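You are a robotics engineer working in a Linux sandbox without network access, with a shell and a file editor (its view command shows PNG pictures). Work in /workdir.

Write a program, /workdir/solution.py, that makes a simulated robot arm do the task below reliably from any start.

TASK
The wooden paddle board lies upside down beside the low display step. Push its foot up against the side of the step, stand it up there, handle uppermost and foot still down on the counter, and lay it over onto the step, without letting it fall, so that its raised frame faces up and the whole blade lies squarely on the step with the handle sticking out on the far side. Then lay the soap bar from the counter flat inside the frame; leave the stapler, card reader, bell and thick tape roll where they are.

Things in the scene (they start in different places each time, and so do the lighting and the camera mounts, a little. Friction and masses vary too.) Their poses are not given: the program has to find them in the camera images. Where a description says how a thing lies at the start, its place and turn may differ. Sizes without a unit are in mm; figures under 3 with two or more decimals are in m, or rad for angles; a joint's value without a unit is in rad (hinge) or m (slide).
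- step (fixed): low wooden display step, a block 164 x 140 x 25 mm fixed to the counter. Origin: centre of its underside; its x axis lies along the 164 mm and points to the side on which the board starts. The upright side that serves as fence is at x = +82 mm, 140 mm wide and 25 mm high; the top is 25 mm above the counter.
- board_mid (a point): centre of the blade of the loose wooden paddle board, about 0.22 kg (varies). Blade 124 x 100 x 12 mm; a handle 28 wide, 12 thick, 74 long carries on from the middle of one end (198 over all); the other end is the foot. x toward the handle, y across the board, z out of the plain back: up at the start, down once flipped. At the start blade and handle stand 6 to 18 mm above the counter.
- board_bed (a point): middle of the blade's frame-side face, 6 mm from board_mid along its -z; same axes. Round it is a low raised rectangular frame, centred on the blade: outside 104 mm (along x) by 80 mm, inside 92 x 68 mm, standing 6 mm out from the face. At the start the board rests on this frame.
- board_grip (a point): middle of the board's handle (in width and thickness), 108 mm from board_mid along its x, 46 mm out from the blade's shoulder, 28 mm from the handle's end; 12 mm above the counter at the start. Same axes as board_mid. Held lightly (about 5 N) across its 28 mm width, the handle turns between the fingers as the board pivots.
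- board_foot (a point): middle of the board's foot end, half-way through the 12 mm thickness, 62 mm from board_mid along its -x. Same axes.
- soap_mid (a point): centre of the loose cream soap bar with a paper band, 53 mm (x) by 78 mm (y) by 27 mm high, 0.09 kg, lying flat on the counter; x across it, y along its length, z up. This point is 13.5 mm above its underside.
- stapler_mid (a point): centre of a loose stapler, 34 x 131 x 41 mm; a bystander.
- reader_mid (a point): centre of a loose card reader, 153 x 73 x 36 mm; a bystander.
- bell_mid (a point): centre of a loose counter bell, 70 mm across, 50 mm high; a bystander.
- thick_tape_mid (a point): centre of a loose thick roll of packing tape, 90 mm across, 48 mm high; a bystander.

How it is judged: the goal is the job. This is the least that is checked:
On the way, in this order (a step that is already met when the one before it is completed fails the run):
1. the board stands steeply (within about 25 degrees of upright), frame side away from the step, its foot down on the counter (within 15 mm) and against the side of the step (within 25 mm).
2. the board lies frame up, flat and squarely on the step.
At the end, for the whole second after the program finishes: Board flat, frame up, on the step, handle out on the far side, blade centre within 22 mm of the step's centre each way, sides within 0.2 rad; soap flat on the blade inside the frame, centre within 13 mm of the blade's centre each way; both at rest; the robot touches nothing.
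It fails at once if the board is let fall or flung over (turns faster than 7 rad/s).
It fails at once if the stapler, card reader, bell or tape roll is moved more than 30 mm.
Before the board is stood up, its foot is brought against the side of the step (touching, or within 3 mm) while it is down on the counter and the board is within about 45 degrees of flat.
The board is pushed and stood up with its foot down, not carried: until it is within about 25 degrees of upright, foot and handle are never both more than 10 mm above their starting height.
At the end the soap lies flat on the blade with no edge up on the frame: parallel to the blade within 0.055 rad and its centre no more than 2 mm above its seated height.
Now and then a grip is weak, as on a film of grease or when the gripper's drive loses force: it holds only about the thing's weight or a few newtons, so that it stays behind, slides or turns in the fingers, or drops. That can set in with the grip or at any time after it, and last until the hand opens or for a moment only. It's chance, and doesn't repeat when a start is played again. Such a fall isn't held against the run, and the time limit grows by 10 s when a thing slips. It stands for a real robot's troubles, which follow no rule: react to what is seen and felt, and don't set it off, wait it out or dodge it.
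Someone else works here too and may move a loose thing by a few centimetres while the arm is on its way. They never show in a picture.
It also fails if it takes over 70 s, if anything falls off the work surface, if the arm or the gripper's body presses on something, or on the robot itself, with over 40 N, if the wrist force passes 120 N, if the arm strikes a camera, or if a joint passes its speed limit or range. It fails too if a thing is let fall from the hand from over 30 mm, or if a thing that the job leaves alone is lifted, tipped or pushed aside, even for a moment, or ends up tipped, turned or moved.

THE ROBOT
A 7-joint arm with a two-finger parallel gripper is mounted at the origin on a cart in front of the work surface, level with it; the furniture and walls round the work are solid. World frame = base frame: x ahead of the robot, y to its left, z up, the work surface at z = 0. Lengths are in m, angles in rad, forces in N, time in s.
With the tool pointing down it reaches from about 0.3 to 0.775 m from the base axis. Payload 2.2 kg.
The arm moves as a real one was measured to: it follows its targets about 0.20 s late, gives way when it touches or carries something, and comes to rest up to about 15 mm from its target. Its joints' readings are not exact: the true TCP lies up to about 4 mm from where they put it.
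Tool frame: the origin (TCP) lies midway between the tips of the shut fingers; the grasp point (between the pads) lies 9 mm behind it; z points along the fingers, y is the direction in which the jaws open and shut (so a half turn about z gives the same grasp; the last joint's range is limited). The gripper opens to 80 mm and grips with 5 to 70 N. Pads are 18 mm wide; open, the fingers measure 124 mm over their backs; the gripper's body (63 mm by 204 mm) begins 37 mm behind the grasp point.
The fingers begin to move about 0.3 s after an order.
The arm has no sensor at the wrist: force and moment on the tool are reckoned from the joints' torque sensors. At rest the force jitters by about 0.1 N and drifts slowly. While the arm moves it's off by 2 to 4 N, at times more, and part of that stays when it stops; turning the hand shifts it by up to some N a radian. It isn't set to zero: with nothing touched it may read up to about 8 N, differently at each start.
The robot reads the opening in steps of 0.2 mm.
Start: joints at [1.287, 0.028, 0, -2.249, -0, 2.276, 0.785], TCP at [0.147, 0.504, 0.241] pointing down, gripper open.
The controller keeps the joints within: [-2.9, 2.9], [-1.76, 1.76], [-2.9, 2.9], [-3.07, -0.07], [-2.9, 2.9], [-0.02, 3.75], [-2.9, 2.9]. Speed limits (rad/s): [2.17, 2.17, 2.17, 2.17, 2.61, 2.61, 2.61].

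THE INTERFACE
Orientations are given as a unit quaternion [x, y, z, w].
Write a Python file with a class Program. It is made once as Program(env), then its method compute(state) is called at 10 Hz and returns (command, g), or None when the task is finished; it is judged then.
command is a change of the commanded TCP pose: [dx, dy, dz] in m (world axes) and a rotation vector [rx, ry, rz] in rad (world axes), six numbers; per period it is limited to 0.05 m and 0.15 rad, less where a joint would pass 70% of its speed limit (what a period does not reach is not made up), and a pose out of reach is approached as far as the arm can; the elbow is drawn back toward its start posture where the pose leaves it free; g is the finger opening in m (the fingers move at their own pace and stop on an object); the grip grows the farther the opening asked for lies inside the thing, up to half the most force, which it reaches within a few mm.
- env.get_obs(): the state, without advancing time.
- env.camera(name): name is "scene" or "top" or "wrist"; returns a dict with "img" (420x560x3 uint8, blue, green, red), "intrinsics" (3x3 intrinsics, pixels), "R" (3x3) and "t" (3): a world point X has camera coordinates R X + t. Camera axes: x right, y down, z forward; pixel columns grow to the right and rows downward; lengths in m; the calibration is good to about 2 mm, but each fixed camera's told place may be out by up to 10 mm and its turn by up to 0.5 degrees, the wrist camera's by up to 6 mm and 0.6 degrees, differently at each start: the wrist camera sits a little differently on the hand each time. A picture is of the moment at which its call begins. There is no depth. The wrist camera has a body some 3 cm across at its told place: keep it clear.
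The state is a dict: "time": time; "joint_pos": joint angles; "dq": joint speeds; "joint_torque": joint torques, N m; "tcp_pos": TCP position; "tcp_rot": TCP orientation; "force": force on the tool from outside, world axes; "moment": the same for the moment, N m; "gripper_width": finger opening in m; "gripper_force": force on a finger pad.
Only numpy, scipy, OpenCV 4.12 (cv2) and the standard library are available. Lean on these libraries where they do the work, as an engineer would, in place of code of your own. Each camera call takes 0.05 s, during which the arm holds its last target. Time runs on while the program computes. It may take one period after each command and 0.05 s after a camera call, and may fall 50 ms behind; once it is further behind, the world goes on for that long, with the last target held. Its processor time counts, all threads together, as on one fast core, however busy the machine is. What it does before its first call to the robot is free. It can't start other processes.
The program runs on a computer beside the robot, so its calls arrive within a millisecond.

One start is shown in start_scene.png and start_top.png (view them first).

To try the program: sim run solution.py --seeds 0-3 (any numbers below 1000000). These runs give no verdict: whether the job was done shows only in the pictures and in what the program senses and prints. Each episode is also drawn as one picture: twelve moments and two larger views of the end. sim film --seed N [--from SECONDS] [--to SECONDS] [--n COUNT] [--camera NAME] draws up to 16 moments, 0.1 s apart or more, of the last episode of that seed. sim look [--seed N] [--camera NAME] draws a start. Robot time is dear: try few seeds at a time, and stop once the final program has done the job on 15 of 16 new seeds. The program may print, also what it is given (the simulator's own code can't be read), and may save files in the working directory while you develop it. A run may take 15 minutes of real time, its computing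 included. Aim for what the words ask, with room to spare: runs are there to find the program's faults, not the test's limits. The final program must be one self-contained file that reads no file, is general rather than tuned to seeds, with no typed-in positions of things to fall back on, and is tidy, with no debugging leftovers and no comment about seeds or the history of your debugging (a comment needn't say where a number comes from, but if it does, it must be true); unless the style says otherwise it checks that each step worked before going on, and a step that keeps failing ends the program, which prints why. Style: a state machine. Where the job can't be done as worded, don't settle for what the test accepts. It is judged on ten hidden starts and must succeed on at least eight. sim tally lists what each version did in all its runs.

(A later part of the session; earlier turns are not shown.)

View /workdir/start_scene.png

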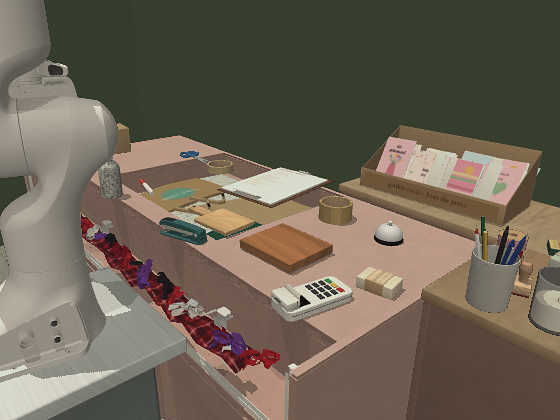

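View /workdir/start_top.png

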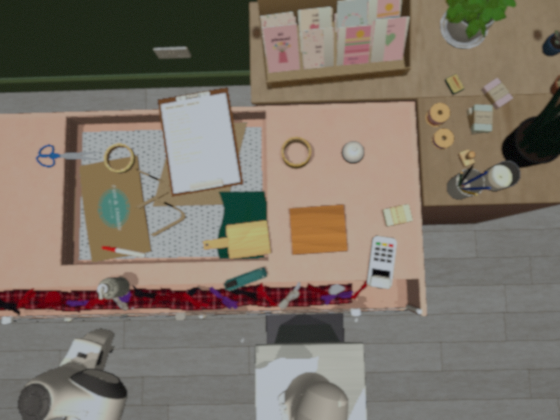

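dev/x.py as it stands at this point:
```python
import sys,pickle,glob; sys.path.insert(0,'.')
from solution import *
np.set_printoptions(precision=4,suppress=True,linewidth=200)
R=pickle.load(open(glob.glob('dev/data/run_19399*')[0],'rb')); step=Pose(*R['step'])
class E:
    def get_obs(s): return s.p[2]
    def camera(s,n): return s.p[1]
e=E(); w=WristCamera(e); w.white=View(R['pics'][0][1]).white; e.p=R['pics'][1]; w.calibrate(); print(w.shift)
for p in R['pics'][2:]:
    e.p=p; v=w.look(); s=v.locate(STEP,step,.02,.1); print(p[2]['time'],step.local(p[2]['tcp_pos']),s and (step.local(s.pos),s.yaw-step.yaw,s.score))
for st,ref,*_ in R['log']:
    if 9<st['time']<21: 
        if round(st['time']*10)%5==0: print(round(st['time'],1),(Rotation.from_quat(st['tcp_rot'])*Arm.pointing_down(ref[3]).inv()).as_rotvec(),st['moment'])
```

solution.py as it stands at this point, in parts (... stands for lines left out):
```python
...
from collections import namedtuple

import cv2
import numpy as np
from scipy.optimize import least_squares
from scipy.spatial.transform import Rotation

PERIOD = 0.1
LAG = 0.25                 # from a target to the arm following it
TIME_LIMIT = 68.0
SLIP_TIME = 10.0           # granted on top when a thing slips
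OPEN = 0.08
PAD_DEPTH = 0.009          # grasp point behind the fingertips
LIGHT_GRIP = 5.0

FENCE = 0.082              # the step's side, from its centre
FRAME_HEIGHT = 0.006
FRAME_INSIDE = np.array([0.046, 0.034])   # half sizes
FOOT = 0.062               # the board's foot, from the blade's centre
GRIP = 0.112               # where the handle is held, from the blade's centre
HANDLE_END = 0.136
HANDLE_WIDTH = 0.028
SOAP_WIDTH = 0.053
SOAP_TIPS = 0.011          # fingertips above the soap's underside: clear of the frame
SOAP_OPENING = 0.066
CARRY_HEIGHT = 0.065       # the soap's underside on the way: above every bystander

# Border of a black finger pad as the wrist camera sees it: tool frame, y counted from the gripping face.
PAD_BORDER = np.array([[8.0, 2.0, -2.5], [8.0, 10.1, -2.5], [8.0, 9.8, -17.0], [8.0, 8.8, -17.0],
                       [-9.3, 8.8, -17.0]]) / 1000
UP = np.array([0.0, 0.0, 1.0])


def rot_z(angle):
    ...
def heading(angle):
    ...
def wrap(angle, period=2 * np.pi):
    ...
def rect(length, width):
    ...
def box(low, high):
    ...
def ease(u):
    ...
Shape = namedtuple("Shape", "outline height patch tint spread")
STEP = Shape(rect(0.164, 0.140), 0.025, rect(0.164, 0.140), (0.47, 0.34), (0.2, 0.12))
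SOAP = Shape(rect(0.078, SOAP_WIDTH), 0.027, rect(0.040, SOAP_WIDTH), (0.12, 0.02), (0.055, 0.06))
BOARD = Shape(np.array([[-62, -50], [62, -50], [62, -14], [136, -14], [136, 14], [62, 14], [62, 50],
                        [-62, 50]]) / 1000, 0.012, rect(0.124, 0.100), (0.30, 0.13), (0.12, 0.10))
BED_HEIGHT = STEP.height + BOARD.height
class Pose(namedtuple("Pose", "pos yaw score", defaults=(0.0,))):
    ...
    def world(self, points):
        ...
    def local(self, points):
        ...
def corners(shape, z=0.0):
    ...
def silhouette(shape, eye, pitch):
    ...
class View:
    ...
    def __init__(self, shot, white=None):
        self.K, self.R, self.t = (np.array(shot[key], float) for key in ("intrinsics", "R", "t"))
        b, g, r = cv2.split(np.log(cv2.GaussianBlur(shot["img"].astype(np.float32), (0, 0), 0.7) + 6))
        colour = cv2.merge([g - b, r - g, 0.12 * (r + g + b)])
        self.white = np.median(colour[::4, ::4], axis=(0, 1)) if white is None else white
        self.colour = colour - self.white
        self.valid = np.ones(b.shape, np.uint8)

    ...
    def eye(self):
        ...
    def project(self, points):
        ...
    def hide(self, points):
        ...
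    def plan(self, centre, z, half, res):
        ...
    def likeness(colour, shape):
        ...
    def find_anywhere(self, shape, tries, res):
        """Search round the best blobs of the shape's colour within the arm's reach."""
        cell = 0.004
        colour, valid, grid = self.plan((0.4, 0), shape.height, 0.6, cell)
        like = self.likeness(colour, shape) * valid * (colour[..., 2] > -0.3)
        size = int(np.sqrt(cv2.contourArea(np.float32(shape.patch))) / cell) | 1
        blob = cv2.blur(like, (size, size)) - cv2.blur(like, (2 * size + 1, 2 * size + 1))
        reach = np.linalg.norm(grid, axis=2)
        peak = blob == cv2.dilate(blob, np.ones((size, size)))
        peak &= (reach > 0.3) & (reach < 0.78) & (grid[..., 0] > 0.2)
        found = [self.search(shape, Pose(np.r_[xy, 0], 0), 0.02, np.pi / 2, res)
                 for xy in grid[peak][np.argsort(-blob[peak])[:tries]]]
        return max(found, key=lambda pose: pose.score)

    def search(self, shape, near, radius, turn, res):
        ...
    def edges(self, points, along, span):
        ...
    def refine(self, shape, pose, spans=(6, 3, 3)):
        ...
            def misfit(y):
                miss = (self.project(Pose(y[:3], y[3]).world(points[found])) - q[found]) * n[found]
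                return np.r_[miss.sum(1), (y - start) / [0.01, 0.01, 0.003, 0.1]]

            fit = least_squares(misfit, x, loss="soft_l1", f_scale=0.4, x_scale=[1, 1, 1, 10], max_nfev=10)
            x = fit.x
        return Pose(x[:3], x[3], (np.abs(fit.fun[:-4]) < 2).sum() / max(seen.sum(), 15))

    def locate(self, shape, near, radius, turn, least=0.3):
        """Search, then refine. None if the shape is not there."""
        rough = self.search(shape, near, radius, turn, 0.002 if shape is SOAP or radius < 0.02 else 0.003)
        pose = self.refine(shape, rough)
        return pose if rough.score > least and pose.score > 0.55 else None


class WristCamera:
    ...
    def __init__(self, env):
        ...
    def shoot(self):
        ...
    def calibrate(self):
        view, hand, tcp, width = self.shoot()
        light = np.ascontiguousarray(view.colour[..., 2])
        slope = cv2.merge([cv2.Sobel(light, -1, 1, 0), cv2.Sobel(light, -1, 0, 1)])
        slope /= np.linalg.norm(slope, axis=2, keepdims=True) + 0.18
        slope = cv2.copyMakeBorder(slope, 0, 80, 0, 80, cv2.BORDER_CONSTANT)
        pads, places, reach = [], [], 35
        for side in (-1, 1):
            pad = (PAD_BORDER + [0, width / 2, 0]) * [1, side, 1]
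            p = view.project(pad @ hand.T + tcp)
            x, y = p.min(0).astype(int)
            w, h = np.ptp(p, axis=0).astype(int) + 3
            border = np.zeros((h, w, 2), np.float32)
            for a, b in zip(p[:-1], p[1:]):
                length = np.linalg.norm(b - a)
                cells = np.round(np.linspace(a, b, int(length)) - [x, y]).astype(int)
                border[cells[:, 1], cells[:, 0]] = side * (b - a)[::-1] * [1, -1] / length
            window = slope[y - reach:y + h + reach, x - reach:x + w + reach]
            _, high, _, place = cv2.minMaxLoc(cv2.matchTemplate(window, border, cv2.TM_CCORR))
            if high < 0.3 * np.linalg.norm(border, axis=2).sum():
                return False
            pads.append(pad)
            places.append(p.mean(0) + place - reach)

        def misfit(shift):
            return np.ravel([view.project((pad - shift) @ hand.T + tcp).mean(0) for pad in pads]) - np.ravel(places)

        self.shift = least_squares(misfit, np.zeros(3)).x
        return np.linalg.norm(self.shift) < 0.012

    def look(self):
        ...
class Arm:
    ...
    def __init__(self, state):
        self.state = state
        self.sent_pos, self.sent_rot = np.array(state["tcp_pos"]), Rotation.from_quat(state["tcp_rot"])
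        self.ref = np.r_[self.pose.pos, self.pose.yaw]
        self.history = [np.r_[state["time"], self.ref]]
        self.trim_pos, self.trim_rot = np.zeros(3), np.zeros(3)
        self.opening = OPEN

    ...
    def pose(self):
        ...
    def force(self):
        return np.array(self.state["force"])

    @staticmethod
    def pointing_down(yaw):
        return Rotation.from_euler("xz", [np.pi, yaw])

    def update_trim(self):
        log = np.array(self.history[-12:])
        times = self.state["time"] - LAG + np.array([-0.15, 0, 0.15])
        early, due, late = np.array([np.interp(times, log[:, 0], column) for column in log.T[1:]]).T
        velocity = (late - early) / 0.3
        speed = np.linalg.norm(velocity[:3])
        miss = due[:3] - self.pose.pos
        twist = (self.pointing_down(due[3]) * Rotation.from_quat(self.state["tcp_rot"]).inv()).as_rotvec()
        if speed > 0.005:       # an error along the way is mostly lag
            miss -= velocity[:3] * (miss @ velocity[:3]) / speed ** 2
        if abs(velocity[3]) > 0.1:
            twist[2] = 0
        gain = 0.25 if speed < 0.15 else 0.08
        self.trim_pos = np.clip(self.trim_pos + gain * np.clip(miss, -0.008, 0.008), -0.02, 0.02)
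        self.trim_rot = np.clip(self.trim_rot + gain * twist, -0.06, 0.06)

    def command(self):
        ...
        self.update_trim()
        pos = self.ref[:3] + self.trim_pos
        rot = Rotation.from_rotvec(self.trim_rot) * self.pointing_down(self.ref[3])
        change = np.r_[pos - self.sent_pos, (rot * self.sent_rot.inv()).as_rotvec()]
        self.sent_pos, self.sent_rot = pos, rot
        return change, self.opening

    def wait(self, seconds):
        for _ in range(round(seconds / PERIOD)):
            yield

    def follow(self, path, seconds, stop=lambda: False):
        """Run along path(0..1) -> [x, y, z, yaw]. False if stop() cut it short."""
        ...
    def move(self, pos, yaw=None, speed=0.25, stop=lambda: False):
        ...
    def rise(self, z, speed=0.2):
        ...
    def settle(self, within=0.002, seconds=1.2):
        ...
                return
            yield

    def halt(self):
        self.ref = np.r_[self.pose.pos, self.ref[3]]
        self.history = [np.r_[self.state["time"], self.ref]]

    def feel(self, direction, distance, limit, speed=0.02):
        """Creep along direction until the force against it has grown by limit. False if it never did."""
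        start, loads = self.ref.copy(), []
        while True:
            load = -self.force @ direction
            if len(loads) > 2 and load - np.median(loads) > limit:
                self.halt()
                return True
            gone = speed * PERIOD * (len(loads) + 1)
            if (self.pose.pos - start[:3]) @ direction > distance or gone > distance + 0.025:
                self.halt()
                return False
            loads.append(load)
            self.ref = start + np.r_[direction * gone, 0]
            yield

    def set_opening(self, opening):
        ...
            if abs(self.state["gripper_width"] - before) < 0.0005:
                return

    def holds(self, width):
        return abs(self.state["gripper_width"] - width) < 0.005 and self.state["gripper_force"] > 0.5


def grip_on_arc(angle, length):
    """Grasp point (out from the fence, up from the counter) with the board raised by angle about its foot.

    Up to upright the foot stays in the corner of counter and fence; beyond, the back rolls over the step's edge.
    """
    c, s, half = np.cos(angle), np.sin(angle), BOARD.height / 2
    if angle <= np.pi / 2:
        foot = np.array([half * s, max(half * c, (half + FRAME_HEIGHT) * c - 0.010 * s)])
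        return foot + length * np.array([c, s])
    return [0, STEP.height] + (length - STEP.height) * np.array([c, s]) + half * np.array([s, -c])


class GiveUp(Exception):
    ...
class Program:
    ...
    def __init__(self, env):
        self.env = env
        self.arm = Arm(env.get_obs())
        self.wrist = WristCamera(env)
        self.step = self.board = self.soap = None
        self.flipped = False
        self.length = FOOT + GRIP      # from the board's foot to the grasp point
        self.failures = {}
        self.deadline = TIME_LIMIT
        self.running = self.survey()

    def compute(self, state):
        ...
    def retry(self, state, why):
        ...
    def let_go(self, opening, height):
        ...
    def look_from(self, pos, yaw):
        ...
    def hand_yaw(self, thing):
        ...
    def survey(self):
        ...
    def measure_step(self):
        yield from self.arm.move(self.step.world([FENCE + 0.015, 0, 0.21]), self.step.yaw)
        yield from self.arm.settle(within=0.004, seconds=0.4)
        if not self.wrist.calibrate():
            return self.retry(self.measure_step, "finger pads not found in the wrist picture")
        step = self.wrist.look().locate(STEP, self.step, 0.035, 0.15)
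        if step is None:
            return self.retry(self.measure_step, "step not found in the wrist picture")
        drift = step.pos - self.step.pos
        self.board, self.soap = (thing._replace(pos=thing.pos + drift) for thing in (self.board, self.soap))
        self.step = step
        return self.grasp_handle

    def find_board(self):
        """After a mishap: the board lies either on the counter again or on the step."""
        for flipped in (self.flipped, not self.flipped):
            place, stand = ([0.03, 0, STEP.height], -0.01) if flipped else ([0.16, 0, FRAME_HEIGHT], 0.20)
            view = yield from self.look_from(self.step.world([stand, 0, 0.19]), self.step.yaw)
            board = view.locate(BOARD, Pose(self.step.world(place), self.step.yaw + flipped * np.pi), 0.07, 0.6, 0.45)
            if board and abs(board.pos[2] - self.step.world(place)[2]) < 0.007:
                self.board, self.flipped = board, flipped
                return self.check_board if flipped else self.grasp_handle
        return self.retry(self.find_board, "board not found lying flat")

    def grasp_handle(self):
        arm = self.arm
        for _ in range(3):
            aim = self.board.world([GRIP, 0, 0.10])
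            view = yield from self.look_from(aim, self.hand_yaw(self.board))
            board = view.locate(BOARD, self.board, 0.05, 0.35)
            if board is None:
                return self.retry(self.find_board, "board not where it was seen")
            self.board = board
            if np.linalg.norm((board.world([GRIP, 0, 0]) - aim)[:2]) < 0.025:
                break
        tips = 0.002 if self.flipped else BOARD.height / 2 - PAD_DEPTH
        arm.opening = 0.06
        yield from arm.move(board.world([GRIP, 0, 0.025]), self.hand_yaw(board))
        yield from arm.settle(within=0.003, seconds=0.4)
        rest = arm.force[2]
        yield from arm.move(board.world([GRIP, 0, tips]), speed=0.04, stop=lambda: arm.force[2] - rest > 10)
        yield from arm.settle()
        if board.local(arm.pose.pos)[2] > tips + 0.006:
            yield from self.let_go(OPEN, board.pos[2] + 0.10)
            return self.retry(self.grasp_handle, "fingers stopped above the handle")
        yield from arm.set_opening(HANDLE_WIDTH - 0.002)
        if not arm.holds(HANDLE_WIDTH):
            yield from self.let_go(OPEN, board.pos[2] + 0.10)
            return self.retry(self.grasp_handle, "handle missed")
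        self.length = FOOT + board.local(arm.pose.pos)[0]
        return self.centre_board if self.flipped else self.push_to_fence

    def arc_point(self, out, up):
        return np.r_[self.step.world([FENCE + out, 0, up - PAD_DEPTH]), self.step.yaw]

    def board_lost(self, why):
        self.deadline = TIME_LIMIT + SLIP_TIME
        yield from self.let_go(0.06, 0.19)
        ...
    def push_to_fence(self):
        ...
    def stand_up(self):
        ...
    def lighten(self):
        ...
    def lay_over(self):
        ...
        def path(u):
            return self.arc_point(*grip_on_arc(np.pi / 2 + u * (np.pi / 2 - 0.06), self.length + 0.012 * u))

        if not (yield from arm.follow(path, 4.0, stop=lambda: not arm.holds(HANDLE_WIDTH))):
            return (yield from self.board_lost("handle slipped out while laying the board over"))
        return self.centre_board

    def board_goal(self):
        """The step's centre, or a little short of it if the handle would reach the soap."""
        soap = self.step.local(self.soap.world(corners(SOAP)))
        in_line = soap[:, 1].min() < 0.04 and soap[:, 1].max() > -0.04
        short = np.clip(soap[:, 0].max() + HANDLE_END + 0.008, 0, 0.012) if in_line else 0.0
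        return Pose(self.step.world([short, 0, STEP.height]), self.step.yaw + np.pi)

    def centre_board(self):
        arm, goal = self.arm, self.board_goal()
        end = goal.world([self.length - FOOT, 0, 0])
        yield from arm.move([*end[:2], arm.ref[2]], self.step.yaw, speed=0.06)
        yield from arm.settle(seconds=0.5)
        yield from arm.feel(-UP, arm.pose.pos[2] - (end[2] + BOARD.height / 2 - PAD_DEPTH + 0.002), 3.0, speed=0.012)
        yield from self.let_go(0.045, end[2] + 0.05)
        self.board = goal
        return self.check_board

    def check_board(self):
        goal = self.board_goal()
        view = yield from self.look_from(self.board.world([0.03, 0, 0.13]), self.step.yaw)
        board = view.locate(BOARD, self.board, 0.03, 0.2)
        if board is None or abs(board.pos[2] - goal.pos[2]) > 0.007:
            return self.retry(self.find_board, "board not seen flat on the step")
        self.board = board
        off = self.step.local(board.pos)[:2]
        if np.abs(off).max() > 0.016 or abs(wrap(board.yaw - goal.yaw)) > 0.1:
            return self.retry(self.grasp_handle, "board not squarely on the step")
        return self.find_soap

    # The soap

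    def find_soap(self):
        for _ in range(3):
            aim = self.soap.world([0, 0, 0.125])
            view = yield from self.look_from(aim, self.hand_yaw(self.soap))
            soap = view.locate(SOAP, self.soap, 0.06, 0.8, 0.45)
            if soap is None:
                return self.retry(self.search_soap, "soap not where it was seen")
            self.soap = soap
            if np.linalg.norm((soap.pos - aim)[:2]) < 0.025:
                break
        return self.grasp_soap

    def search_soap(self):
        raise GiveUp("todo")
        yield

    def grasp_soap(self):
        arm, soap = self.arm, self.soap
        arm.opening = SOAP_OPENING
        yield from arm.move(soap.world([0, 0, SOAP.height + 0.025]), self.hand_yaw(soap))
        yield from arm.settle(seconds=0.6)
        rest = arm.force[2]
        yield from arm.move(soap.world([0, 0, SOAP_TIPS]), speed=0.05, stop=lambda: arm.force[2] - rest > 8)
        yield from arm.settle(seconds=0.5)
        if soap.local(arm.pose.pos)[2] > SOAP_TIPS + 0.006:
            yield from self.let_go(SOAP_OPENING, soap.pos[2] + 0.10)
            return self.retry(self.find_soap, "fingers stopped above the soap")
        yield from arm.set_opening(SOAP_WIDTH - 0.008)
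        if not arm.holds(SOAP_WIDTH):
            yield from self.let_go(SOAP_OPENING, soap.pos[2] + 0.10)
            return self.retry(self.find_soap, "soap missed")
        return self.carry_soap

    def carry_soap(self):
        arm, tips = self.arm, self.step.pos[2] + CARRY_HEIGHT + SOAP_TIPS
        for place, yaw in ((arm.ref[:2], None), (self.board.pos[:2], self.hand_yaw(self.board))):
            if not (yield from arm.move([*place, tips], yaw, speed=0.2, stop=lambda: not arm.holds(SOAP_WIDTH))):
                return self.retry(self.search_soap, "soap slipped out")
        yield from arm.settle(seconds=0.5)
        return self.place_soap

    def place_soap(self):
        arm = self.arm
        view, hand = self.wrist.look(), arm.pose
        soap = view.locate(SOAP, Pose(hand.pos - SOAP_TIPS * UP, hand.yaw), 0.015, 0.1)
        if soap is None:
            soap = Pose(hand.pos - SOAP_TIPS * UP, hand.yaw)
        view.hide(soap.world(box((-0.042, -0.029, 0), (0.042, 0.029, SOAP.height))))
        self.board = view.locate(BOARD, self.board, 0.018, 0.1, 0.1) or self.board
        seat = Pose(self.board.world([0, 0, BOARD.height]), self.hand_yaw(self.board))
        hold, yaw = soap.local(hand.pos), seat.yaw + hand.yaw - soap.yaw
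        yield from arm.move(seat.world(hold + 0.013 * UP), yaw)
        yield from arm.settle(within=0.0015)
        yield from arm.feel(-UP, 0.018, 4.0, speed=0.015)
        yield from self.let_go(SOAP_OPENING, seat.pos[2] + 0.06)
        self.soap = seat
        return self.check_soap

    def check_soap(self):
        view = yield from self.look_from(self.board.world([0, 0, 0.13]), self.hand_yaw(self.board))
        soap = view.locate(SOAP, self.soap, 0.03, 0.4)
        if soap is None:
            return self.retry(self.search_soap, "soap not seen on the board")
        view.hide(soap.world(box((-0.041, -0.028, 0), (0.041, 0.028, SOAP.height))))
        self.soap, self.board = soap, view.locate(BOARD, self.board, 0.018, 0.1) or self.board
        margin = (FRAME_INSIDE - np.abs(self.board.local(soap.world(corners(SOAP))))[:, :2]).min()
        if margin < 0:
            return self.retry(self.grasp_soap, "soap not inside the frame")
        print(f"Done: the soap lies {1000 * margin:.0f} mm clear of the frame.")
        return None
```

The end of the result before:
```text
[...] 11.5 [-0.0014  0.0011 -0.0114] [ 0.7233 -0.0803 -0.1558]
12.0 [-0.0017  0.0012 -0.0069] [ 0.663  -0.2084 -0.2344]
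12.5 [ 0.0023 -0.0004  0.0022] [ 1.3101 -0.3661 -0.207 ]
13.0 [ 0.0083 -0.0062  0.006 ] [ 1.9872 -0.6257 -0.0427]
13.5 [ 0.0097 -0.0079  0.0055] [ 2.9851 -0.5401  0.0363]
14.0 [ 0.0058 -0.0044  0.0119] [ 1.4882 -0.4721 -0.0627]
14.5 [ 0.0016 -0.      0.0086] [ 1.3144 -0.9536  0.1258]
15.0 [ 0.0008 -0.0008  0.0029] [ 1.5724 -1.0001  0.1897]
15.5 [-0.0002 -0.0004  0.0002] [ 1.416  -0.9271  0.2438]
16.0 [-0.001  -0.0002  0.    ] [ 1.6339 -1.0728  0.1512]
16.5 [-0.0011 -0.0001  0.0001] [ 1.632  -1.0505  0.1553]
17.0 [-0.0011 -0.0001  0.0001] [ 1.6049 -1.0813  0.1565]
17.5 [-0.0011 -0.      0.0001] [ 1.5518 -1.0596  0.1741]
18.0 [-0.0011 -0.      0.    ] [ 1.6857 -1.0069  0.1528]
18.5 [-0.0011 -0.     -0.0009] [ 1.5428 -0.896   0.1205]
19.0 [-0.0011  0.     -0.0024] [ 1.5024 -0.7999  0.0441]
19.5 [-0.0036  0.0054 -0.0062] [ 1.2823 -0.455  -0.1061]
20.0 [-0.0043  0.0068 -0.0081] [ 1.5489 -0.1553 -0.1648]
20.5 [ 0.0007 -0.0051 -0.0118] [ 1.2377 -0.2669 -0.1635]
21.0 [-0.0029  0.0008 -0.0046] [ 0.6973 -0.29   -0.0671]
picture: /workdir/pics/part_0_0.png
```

```bash
cd /workdir; cat > dev/x.py <<'E'
import sys,pickle,glob; sys.path.insert(0,'.')
from solution import *
rows=[]
for k in range(0,6):
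    P=pickle.load(open(f'dev/data/probe{k}.pkl','rb'))[1]
    t=View(P[0][1]); p=P[9 if k else 8]; v=View(p[1],t.white); c=v.colour
    w=c[...,0]+c[...,1]; ref=np.median(c.reshape(-1,3),0); print(ref)
    f=lambda a:cv2.applyColorMap(np.uint8(np.clip(128+a*500,0,255)),cv2.COLORMAP_JET)
    rows.append(cv2.resize(np.hstack([p[1]['img'],f(w-ref[0]-ref[1]),f(c[...,0]-ref[0]),f(c[...,1]-ref[1])]),None,fx=.7,fy=.7))
cv2.imwrite('dev/a.png',np.vstack(rows))
E
python3 dev/x.py
```

View /workdir/dev/a.png

```text
[-0.03678775  0.11594105 -0.06889683]
[-2.6340485e-02  1.8135238e-01  7.0691109e-05]
[-0.00607669  0.15347207 -0.10206676]
[ 0.002424    0.12127781 -0.06913638]
[-0.00372195  0.16504765 -0.04064   ]
[ 0.00161648  0.13968205 -0.05725449]
```

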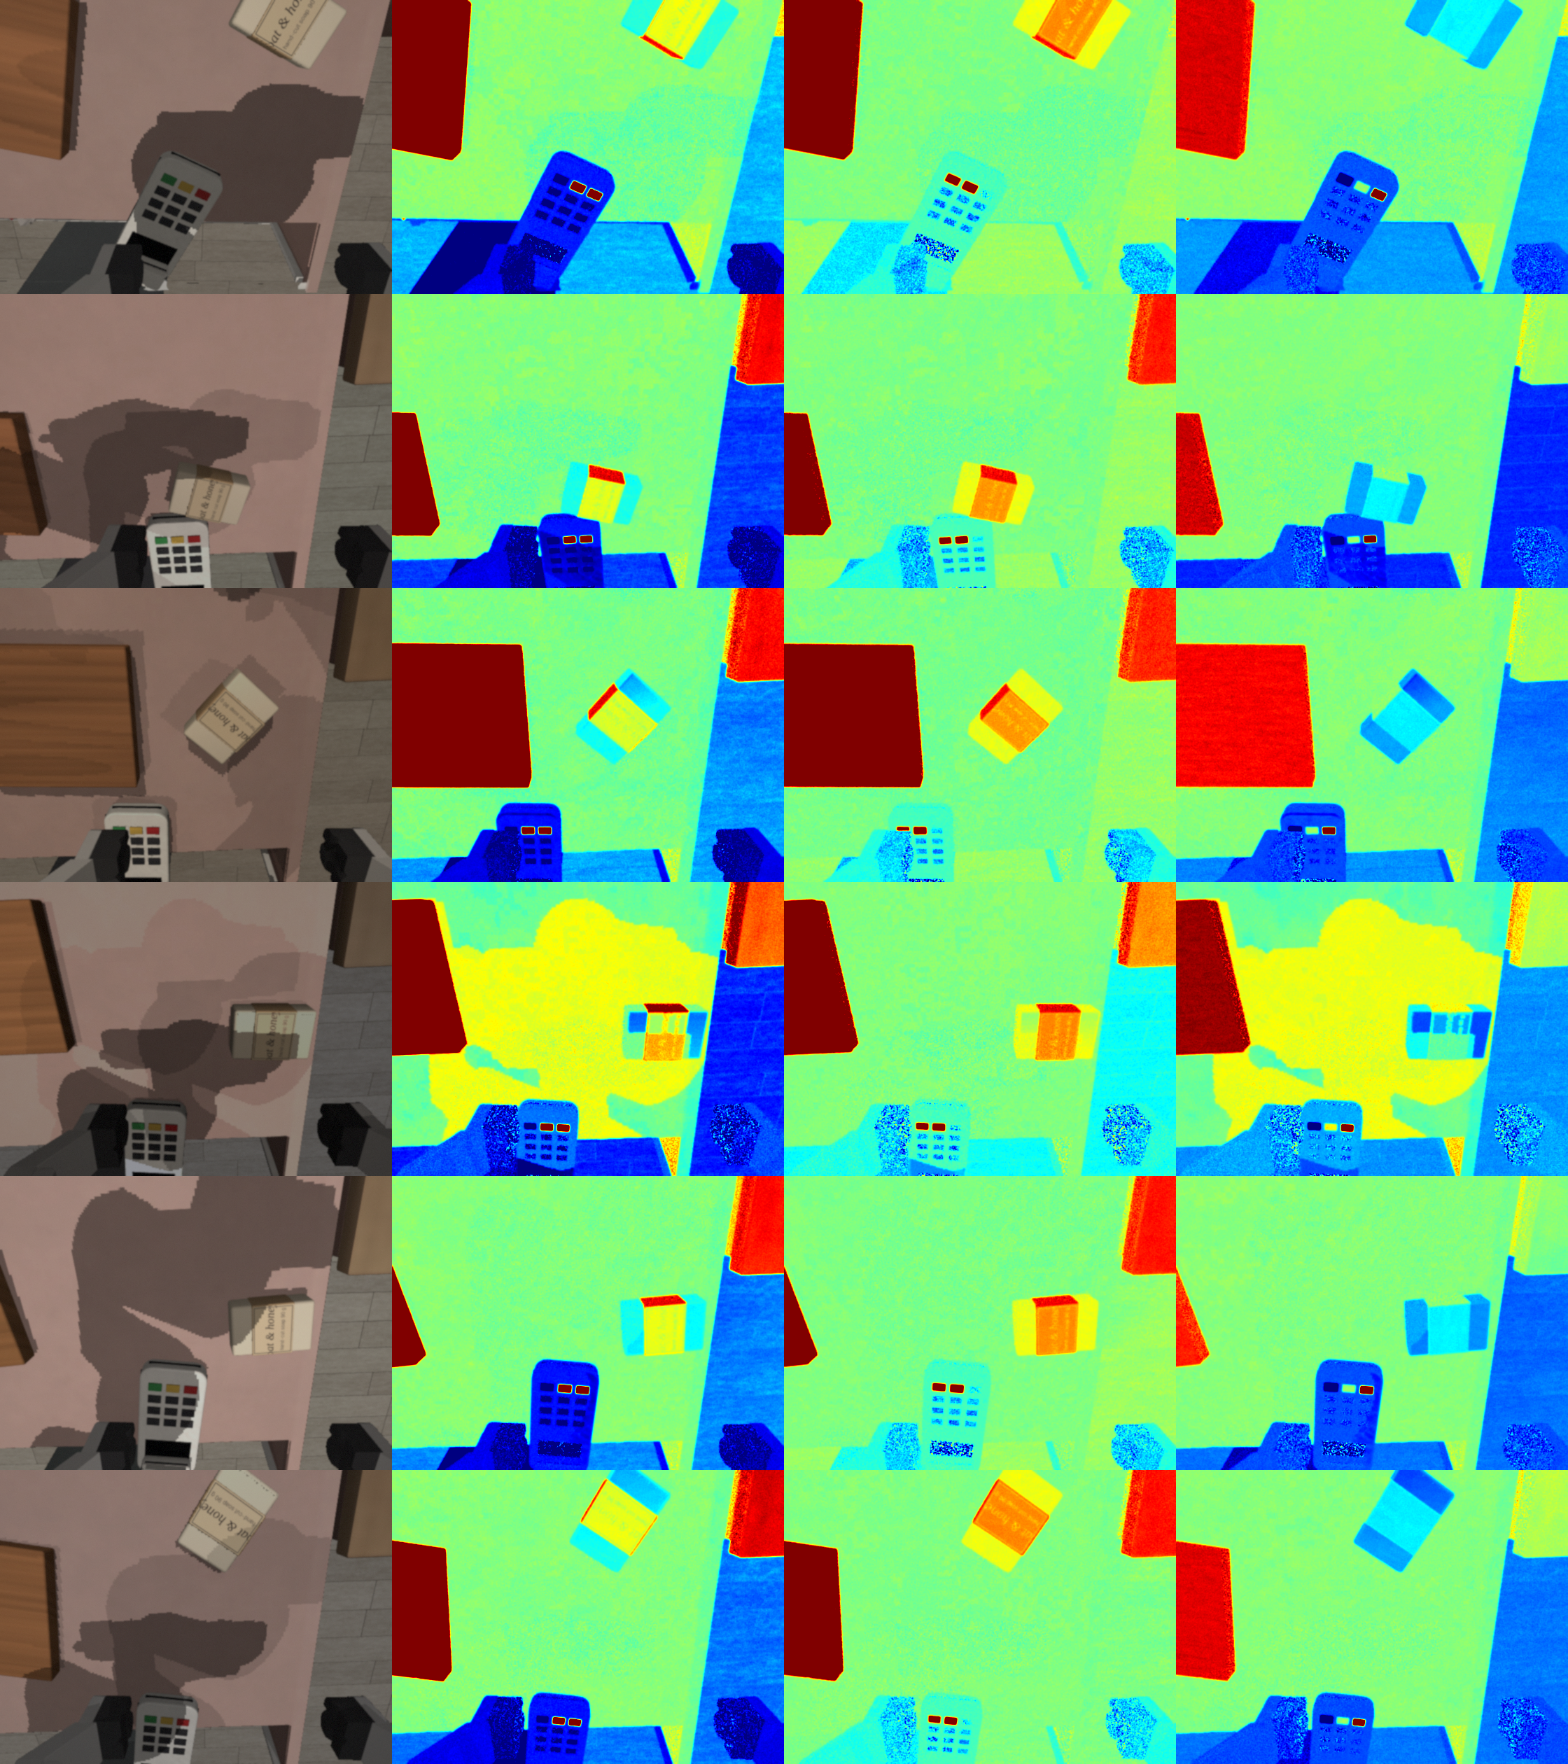

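```bash
cd /workdir && python3 - <<'E'
s=open('solution.py').read()
def rep(a,b):
    global s
    assert s.count(a)==1,(a,s.count(a)); s=s.replace(a,b)
def between(a,b,new):
    global s
    i=s.index(a); j=s.index(b,i) if b else len(s); s=s[:i]+new+s[j:]
rep("0.12 * (r + g + b)","0.07 * (r + g + b)"); rep("colour[..., 2] > -0.3","colour[..., 2] > -0.18"); rep("keepdims=True) + 0.18","keepdims=True) + 0.1")
rep("LIGHT_GRIP = 5.0\n","LIGHT_GRIP = 5.5\nGRIP_RATE = 32000.0        # grip per metre that the ordered opening lies inside the thing\n")
rep("LAG = 0.25 ","LAG = 0.28 ")
rep("SOAP_OPENING = 0.066","SOAP_OPENING = 0.065")
rep("CARRY_HEIGHT = 0.065       # the soap's underside on the way: above every bystander\n","CARRY_HEIGHT = 0.062       # the soap's underside on the way: above every bystander\nABOVE_BOARD = 0.215        # fingertips clear of the board even when it stands\n")
rep('''        return pose if rough.score > least and pose.score > 0.55 else None
''','''        return pose._replace(score=rough.score) if rough.score > least and pose.score > support else None

    def clutter(self, around):
        """Points near a pose, in its frame, where something grey or wooden shows instead of the counter."""
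        colour, valid, grid = self.plan(around.pos, around.pos[2] + SOAP.height, 0.11, 0.002)
        other = (colour[..., 0] + colour[..., 1] < -0.015) | (colour[..., 0] > 0.2)
        other = cv2.morphologyEx(np.uint8(other * valid), cv2.MORPH_OPEN, np.ones((3, 3))) > 0
        return around.local(np.c_[grid[other], np.zeros(other.sum())])[:, :2]
''')
rep("turn, least=0.3):","turn, least=0.3, support=0.55):")
between("    def update_trim(self):","    def wait(self",'''    def correction(self):
        """Integrate the error against the delayed reference; return the position offset to command."""
        log = np.array(self.history[-12:])
        times = self.state["time"] - LAG + np.array([-0.15, 0, 0.15])
        early, due, late = np.array([np.interp(times, log[:, 0], column) for column in log.T[1:]]).T
        velocity = (late - early) / 0.3
        speed = np.linalg.norm(velocity[:3])
        miss = due[:3] - self.pose.pos
        twist = (self.pointing_down(due[3]) * Rotation.from_quat(self.state["tcp_rot"]).inv()).as_rotvec()
        if speed > 0.005:       # an error along the way is mostly lag
            miss -= velocity[:3] * (miss @ velocity[:3]) / speed ** 2
        if abs(velocity[3]) > 0.1:
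            twist[2] = 0
        miss = np.clip(miss, -0.008, 0.008)
        gain = 0.25 if speed < 0.15 else 0.08
        self.trim_pos = np.clip(self.trim_pos + gain * miss, -0.02, 0.02)
        self.trim_rot = np.clip(self.trim_rot + gain * twist, -0.06, 0.06)
        return self.trim_pos + 0.5 * miss

    def command(self):
        self.history.append(np.r_[self.state["time"], self.ref])
        self.grips = self.grips[-2:] + [self.state["gripper_force"]]
        if self.light:
            ease_off = 0.1 * np.clip(self.grips[-1] - LIGHT_GRIP, -4, 4) / GRIP_RATE
            self.opening = np.clip(self.opening + ease_off, HANDLE_WIDTH - 0.0004, HANDLE_WIDTH - 0.00005)
        pos = self.ref[:3] + self.correction()
        rot = Rotation.from_rotvec(self.trim_rot) * self.pointing_down(self.ref[3])
        change = np.r_[pos - self.sent_pos, (rot * self.sent_rot.inv()).as_rotvec()]
        self.sent_pos, self.sent_rot = pos, rot
        return change, float(self.opening)

''')
rep("        self.opening = OPEN\n\n    @property\n    def pose","        self.opening = OPEN\n        self.light = False             # keep the grip on the handle at LIGHT_GRIP\n        self.grips = [0.0]\n\n    @property\n    def pose")
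between("    def feel(self","def grip_on_arc",'''    def feel(self, direction, distance, load, speed=0.02):
        """Creep along direction until the hand stalls against load newtons. False if it went the whole distance."""
        start, loads, gone = self.ref.copy(), [], []
        while True:
            loads.append(-self.force @ direction)
            gone.append((self.pose.pos - start[:3]) @ direction)
            ordered = speed * PERIOD * len(gone)
            stalled = len(gone) > 7 and gone[-1] - gone[-4] < 0.0006
            touching = stalled and (np.mean(loads[-2:]) - np.median(loads[:7]) > load or ordered - gone[-1] > 0.03)
            if touching or gone[-1] > distance or ordered > distance + 0.04:
                self.halt()
                return touching
            self.ref = start + np.r_[direction * ordered, 0]
            yield

    def set_opening(self, opening):
        """Order an opening and wait until the fingers have stopped."""
        self.opening, self.light = opening, False
        yield from self.wait(0.4)
        for _ in range(15):
            before = self.state["gripper_width"]
            yield
            if abs(self.state["gripper_width"] - before) < 0.0005:
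                return

    def lighten(self):
        yield from self.set_opening(HANDLE_WIDTH - LIGHT_GRIP / GRIP_RATE)
        self.light = True

    def holds(self, width):
        pressing = max(*self.grips, self.state["gripper_force"]) > 0.2
        return pressing and abs(self.state["gripper_width"] - width) < 0.005


''')
between("    def arc_point(self","    def board_goal",'''    def arc_point(self, angle, length):
        out, up = grip_on_arc(angle, length)
        return np.r_[self.step.world([FENCE + out, 0, up - PAD_DEPTH]), self.step.yaw]

    def slipped(self, state, why):
        self.deadline = TIME_LIMIT + SLIP_TIME
        return self.retry(state, why)

    def push_to_fence(self):
        arm, inward = self.arm, -heading(self.step.yaw)
        touching = np.r_[self.arc_point(0, self.length)[:2], arm.ref[2]]
        yield from arm.move(touching - 0.012 * inward, self.step.yaw, speed=0.06)
        yield from arm.settle(within=0.005, seconds=0.4)
        felt = yield from arm.feel(inward, 0.022, 4.0)
        hand = arm.pose
        held = Pose(np.r_[hand.world([FOOT - self.length, 0, 0])[:2], self.board.pos[2]], hand.yaw)
        self.board = self.wrist.look().locate(BOARD, held, 0.019, 0.05, 0.03) or held
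        self.length = FOOT + self.board.local(hand.pos)[0]
        gap = self.step.local(hand.pos)[0] - self.length - FENCE
        if not (felt and abs(gap) < 0.009 and abs(self.length - FOOT - GRIP) < 0.007 and arm.holds(HANDLE_WIDTH)):
            yield from self.let_go(0.06, self.board.pos[2] + 0.06)
            return self.retry(self.grasp_handle, "foot not felt against the step")
        self.step = self.step._replace(pos=self.step.world([gap, 0, 0]))
        return self.stand_up

    def swing(self, path, seconds):
        """Follow an arc with the handle turning in the fingers. False if it slips out."""
        return self.arm.follow(path, seconds, stop=lambda: not self.arm.holds(HANDLE_WIDTH))

    def stand_up(self):
        """The arc tightens by 3 mm on the way, which keeps the foot pressed into the corner."""
        yield from self.arm.lighten()
        if not (yield from self.swing(lambda u: self.arc_point(u * np.pi / 2, self.length - 0.003 * u), 4.0)):
            return self.slipped(self.recover_board, "handle slipped out while standing the board up")
        self.length -= 0.003
        yield from self.arm.settle(seconds=0.2)
        gap = self.foot_gap()
        if gap < 0.012:
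            return self.lay_over
        yield from self.swing(lambda u: self.arc_point((1 - u) * np.pi / 2, self.length), 3.0)
        return self.retry(self.recover_board, "foot not against the step with the board standing")

    def foot_gap(self):
        """How far the standing board is off the fence, by the lower edge of its frame."""
        view = self.wrist.look()
        edge = np.linspace([FENCE + 0.018, -0.03, 0.010], [FENCE + 0.018, 0.03, 0.010], 13)
        gaps = np.arange(-0.010, 0.040, 0.001)
        lines = np.array([view.project(self.step.world(edge + [gap, 0, 0])) for gap in gaps], np.float32)
        wood = view.likeness(cv2.remap(view.colour, lines, None, cv2.INTER_LINEAR), BOARD).mean(1)
        return gaps[np.argmax(np.cumsum(wood - 0.35))]

    def lay_over(self):
        """Roll the board over the step's edge, drawing it on a little, until it is all but flat."""
        self.flipped = True
        if not (yield from self.swing(lambda u: self.arc_point(np.pi / 2 + u * 1.51, self.length + 0.012 * u), 4.0)):
            return self.slipped(self.recover_board, "handle slipped out while laying the board over")
        return self.centre_board

    def recover_board(self):
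        """Near upright the board may be left standing: feel for its handle there before searching for it."""
        arm = self.arm
        yield from arm.set_opening(0.06)
        if arm.pose.pos[2] > 0.14:
            yield from arm.move(self.arc_point(np.pi / 2, FOOT + GRIP)[:3], speed=0.1)
            yield from arm.settle()
            if abs(self.foot_gap() + 0.002) < 0.008:
                yield from arm.set_opening(HANDLE_WIDTH - 0.001)
                if arm.holds(HANDLE_WIDTH):
                    self.length = FOOT + GRIP
                    yield from arm.lighten()
                    return self.lay_over
        arm.opening = OPEN
        yield from arm.rise(0.12)
        return self.find_board

''')
rep("self.step.world([stand, 0, 0.19])","self.step.world([stand, 0, ABOVE_BOARD])")
rep("arm.feel(-UP, arm.pose.pos[2] - (end[2] + BOARD.height / 2 - PAD_DEPTH + 0.002), 3.0, speed=0.012)","arm.feel(-UP, arm.pose.pos[2] - (end[2] + BOARD.height / 2 - PAD_DEPTH + 0.001), 1.5, speed=0.012)")
rep('''        self.board = board
        off =''','''        view.hide(board.world(box((-0.065, -0.053, 0), (0.065, 0.053, 0.018))))
        self.board, self.step = board, view.locate(STEP, self.step, 0.012, 0.03, 0.1) or self.step
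        off =''')
between("    def find_soap(self):","    def place_soap",'''    def find_soap(self):
        """Measure the soap from above and choose a place for the fingers beside it."""
        for _ in range(3):
            aim = np.r_[self.soap.pos[:2], 0.125 + self.soap.pos[2] * 0.7]
            view = yield from self.look_from(aim, self.hand_yaw(self.soap))
            soap = self.fallen_soap(view) if self.dropped else view.locate(SOAP, self.soap, 0.06, 0.8, 0.45)
            if soap is None:
                return self.retry(self.search_soap, "soap not where it was expected")
            self.soap, self.dropped = soap._replace(yaw=self.hand_yaw(soap)), False
            if np.linalg.norm((soap.pos - aim)[:2]) < 0.025:
                break
        self.soap_grip = 0.0
        if soap.pos[2] - self.step.pos[2] > 0.008:
            return self.grasp_soap
        view.hide(soap.world(box((-0.041, -0.0285, 0), (0.041, 0.0285, SOAP.height))))
        self.clutter = view.clutter(self.soap)
        for self.soap_grip in (0.0, 0.008, -0.008, 0.016, -0.016):
            if not self.crowding([self.soap_grip, 0], FINGER_ROOM):
                return self.grasp_soap
        return self.retry(self.slide_soap, "no room for the fingers beside the soap")

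    def fallen_soap(self, view):
        """The soap at any turn on the counter, the step or the board, or leaning between them."""
        found = [view.locate(SOAP, Pose(np.r_[self.soap.pos[:2], self.step.pos[2] + z], self.soap.yaw),
                             0.06, np.pi / 2, 0.35, 0.35) for z in (0.0, 0.014, 0.027, 0.040)]
        return max(filter(None, found), key=lambda pose: pose.score, default=None)

    def search_soap(self):
        """Stand aside and let the top camera look for the soap."""
        self.arm.opening = OPEN
        yield from self.arm.rise(0.12)
        yield from self.arm.move(self.step.world([0.17, 0, 0.17]), self.step.yaw)
        yield from self.arm.wait(0.3)
        soap = View(self.env.camera("top")).find_anywhere(SOAP, 4, 0.003)
        if soap.score < 0.35:
            return self.retry(self.search_soap, "soap not found in the top picture")
        self.soap, self.dropped = soap._replace(pos=soap.pos + self.top_drift), True
        return self.find_soap

    def crowding(self, centre, half):
        """How many clutter points lie in a rectangle in the soap's frame."""
        return (np.abs(self.clutter - centre) < half).all(1).sum()

    def slide_soap(self):
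        """Press on the soap with the shut fingers and slide it to where there is room, never toward the edge."""
        arm, soap = self.arm, self.soap
        inland = soap.local(self.step.pos)[:2]
        ways = [length * heading(a)[:2] for length in (0.02, 0.03, 0.04) for a in np.arange(16) * np.pi / 8]
        way = min((way for way in ways if way @ inland > -0.2 * np.linalg.norm(way) * np.linalg.norm(inland)),
                  key=lambda way: self.crowding(way, FINGER_ROOM + 0.008) + 200 * np.linalg.norm(way) + sum(
                      5 * self.crowding(way * u, SOAP.outline[0] + 0.004) for u in (0.25, 0.5, 1.0)))
        arm.opening = 0.012
        yield from arm.move(soap.world([0, 0, SOAP.height + 0.012]), soap.yaw, speed=0.1)
        yield from arm.settle(within=0.003, seconds=0.4)
        if (yield from arm.feel(-UP, 0.02, 3.0)):
            start = arm.ref.copy()
            arm.trimming = False
            yield from arm.move(start[:3] - 0.016 * UP)
            end = np.r_[soap.world([*way * (1 + 0.014 / np.linalg.norm(way)), 0])[:2], arm.ref[2]]
            yield from arm.move(end, speed=0.04)
            yield from arm.wait(0.3)
            arm.halt()
            self.soap = soap._replace(pos=soap.pos + np.r_[(arm.ref - start)[:2], 0])
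            yield from arm.wait(0.2)
            arm.trimming = True
        yield from arm.rise(soap.pos[2] + 0.06)
        arm.opening = OPEN
        return self.find_soap

    def grasp_soap(self):
        arm, soap = self.arm, self.soap
        arm.opening = SOAP_OPENING
        yield from arm.move(soap.world([self.soap_grip, 0, SOAP.height + 0.022]), self.hand_yaw(soap))
        yield from arm.settle(seconds=0.8)
        rest = arm.force[2]
        yield from arm.move(soap.world([self.soap_grip, 0, SOAP_TIPS]), speed=0.04,
                            stop=lambda: arm.force[2] - rest > 7)
        yield from arm.settle(within=0.003, seconds=0.5)
        if soap.local(arm.pose.pos)[2] > SOAP_TIPS + 0.007:
            yield from self.let_go(SOAP_OPENING, soap.pos[2] + 0.07)
            return self.retry(self.find_soap, "fingers stopped above the soap")
        yield from arm.set_opening(SOAP_WIDTH - 0.008)
        if not arm.holds(SOAP_WIDTH):
            yield from self.let_go(SOAP_OPENING, soap.pos[2] + 0.07)
            return self.retry(self.find_soap, "soap missed")
        return self.carry_soap

    def soap_gone(self):
        """True once the soap has left the fingers; until then, keeps track of where it is."""
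        if not self.arm.holds(SOAP_WIDTH):
            return True
        self.soap = Pose(np.r_[self.arm.pose.world([-self.soap_grip, 0, 0])[:2], self.step.pos[2]], self.arm.pose.yaw)
        return False

    def soap_dropped(self):
        self.dropped = True
        yield from self.arm.rise(0.085)
        self.arm.opening = OPEN
        return self.find_soap

    def carry_soap(self):
        arm, tips = self.arm, self.step.pos[2] + CARRY_HEIGHT + SOAP_TIPS
        seat = Pose(self.board.pos, self.hand_yaw(self.board))
        for place, yaw in ((arm.ref.copy(), None), (seat.world([self.soap_grip, 0, 0]), seat.yaw)):
            if not (yield from arm.move([*place[:2], tips], yaw, speed=0.15, stop=self.soap_gone)):
                return self.slipped(self.soap_dropped, "soap slipped out")
        yield from arm.settle(seconds=0.5)
        return self.place_soap

''')
between("    def place_soap","    def check_soap",'''    def place_soap(self):
        """See the soap in the hand and the board in one picture, then set the one down on the other."""
        arm = self.arm
        view, hand = self.wrist.look(), arm.pose
        held = Pose(hand.world([-self.soap_grip, 0, -SOAP_TIPS]), hand.yaw)
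        soap = view.locate(SOAP, held, 0.015, 0.1, 0.1) or held
        view.hide(soap.world(box((-0.042, -0.029, 0), (0.042, 0.029, SOAP.height))))
        board = view.locate(BOARD, self.board, 0.04, 0.2, 0.15)
        if board:
            self.board = board._replace(pos=np.r_[board.pos[:2], self.board.pos[2]])
        seat = Pose(self.board.world([0, 0, BOARD.height]), self.hand_yaw(self.board))
        yield from arm.move(seat.world(soap.local(hand.pos) + 0.013 * UP), seat.yaw + hand.yaw - soap.yaw)
        yield from arm.settle(within=0.0015)
        if self.soap_gone():
            return self.slipped(self.soap_dropped, "soap slipped out")
        yield from arm.feel(-UP, 0.019, 2.5, speed=0.015)
        yield from self.let_go(SOAP_OPENING, seat.pos[2] + 0.05)
        self.soap = seat
        return self.check_soap

''')
rep('''            return self.retry(self.search_soap, "soap not seen on the board")''','''            return self.retry(self.soap_dropped, "soap not seen flat on the board")''')
rep('''            return self.retry(self.grasp_soap, "soap not inside''','''            self.soap_grip = 0.0
            return self.retry(self.grasp_soap, "soap not inside''')
rep("        self.flipped = False\n","        self.top_drift = np.zeros(3)   # wrist camera's measure less the top camera's\n        self.flipped = False           # the board has passed upright\n        self.dropped = False           # the soap has fallen and may lie anyhow\n        self.soap_grip = 0.0           # where it is held, along its length\n        self.clutter = None\n")
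rep('''        drift = step.pos - self.step.pos
        self.board, self.soap = (thing._replace(pos=thing.pos + drift) for thing in (self.board, self.soap))''','''        self.top_drift = step.pos - self.step.pos
        self.board, self.soap = (thing._replace(pos=thing.pos + self.top_drift) for thing in (self.board, self.soap))''')
rep("SOAP_OPENING = 0.065\n","SOAP_OPENING = 0.065\nFINGER_ROOM = np.array([0.014, 0.055])    # half sizes of what the fingers need round the soap\n")
rep("        miss = np.clip(miss, -0.008, 0.008)\n","        miss = np.clip(miss, -0.008, 0.008) * self.trimming\n")
rep("        self.opening = OPEN\n        self.light","        self.trimming = True           # off while the arm is meant to give way\n        self.opening = OPEN\n        self.light")
open('solution.py','w').write(s)
E
cat >> dev/wrap.py <<'E'
_fg=_P.foot_gap
def _foot(s):
    g=_fg(s); print(f'   {_NOW[0]:.1f} foot gap {g*1000:.0f} length {s.length*1000:.1f}'); _REC['fits'].append((len(_REC['pics'])-1,[],True,np.ones((420,560),np.uint8))); return g
_P.foot_gap=_foot
E
cat > dev/go.sh <<'E'
cd /workdir; cat solution.py dev/wrap.py $2 > dev/t.py; sim run dev/t.py --seeds $1
E
bash dev/go.sh 0
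```

```text
seed 0: ran (61.33 s, 1.43 s of it while the program computed)
  peaks (forces smoothed over 0.04 s; joint_speed as a share of its limit): {'wrist_N': 10.36, 'joint_speed': 0.33}
  printed:
      3.6 step [503.1401  6.6366 -0.7233] 1.371 sc 0.95 sup 0.95 d=[-0.8599 -5.3634 -0.7233] 0.025
      5.4 board [526.6704 217.4149  7.9394] 1.466 sc 0.52 sup 0.52 d=[-2.7486 9.542  2.6627] -0.023
      11.7 board NONE [531.9262 162.2554  7.9426] 1.412 sc 0.04 sup 0.40 d=[1.4697 9.6816 0.0032] 0.035
       16.7 foot gap -3 length 172.1
      26.0 board [505.4101 17.0274 25.7404] 4.504 sc 0.74 sup 0.74 d=[1.3879 6.0241 1.4636] -0.009
      26.0 step [503.8715  9.2036 -0.3057] 1.373 sc 0.59 sup 0.59 d=[-0.1508 -1.7997 0.4175] 0.002
      27.8 soap [ 547.6337 -257.3807  -0.7595] 1.102 sc 0.80 sup 0.80 d=[ 0.4936 3.9827 -0.0362] 0.002
      34.1 soap [504.232  16.3516 60.8057] 1.365 sc 0.26 sup 0.26 d=[-0.0534 0.6236 -0.5535] 0.004
      34.1 board [508.1999 31.7714 25.7446] 4.513 sc 0.25 sup 0.25 d=[ 2.7898 14.744  0.0043] 0.009
      39.1 soap [509.4672 29.1181 36.726 ] 1.357 sc 0.87 sup 0.87 d=[ 1.2672 -2.6533 -1.0144] -0.015
      39.1 board [505.2228 17.1134 26.0335] 4.504 sc 0.56 sup 0.56 d=[ -2.9772 -14.658  0.2932] -0.009
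    39.1 s: soap not inside the frame; trying again.
      44.2 soap [504.7293 17.1446 65.5782] 1.358 sc 0.23 sup 0.23 d=[-0.0664 0.9171 4.5344] 0.000
      44.2 board [508.1983 31.8164 25.7332] 4.513 sc 0.25 sup 0.25 d=[ 2.9755 14.703 -0.3003] 0.009
      49.4 soap [508.9135 29.8737 36.4859] 1.359 sc 0.88 sup 0.88 d=[ 0.7152 -1.9427 -1.5476] -0.013
      49.4 board [505.2124 17.1094 26.0164] 4.504 sc 0.56 sup 0.56 d=[ -2.9859 -14.707  -0.0171] -0.010
    49.4 s: soap not inside the frame; trying again.
      54.4 soap [503.9754 14.1906 61.1305] 1.363 sc 0.23 sup 0.23 d=[-0.948 -0.8598 0.0125] 0.005
      54.4 board [508.1645 31.6458 25.7181] 4.514 sc 0.25 sup 0.25 d=[ 2.9521 14.5364 -0.2984] 0.010
      59.9 soap [509.7922 31.7874 36.4748] 1.354 sc 0.87 sup 0.87 d=[ 1.6277 0.1416 -1.5417] -0.018
      59.9 board [505.2001 17.1071 26.0414] 4.504 sc 0.56 sup 0.56 d=[ -2.9644 -14.5387  0.025 ] -0.010
    Stopped: soap not inside the frame, three times.
    measure_step@0.0 grasp_handle@3.6 push_to_fence@8.7 stand_up@11.7 lay_over@16.7 centre_board@20.8 check_board@24.6 find_soap@26.0 grasp_soap@27.8 carry_soap@31.4 place_soap@34.1 check_soap@37.8 grasp_soap@39.1 carry_soap@42.7 place_soap@44.2 check_soap@48.1 grasp_soap@49.4 carry_soap@52.9 place_soap@54.4 check_soap@58.5
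    tag 19646_503 board in step [ 8.0106  0.2467 26.3472] -0.011 soap in board [-15.3129   1.4546  10.4333] -0.008
seed 0 drawn, picture: /workdir/pics/film_8_0.png
1 run
```

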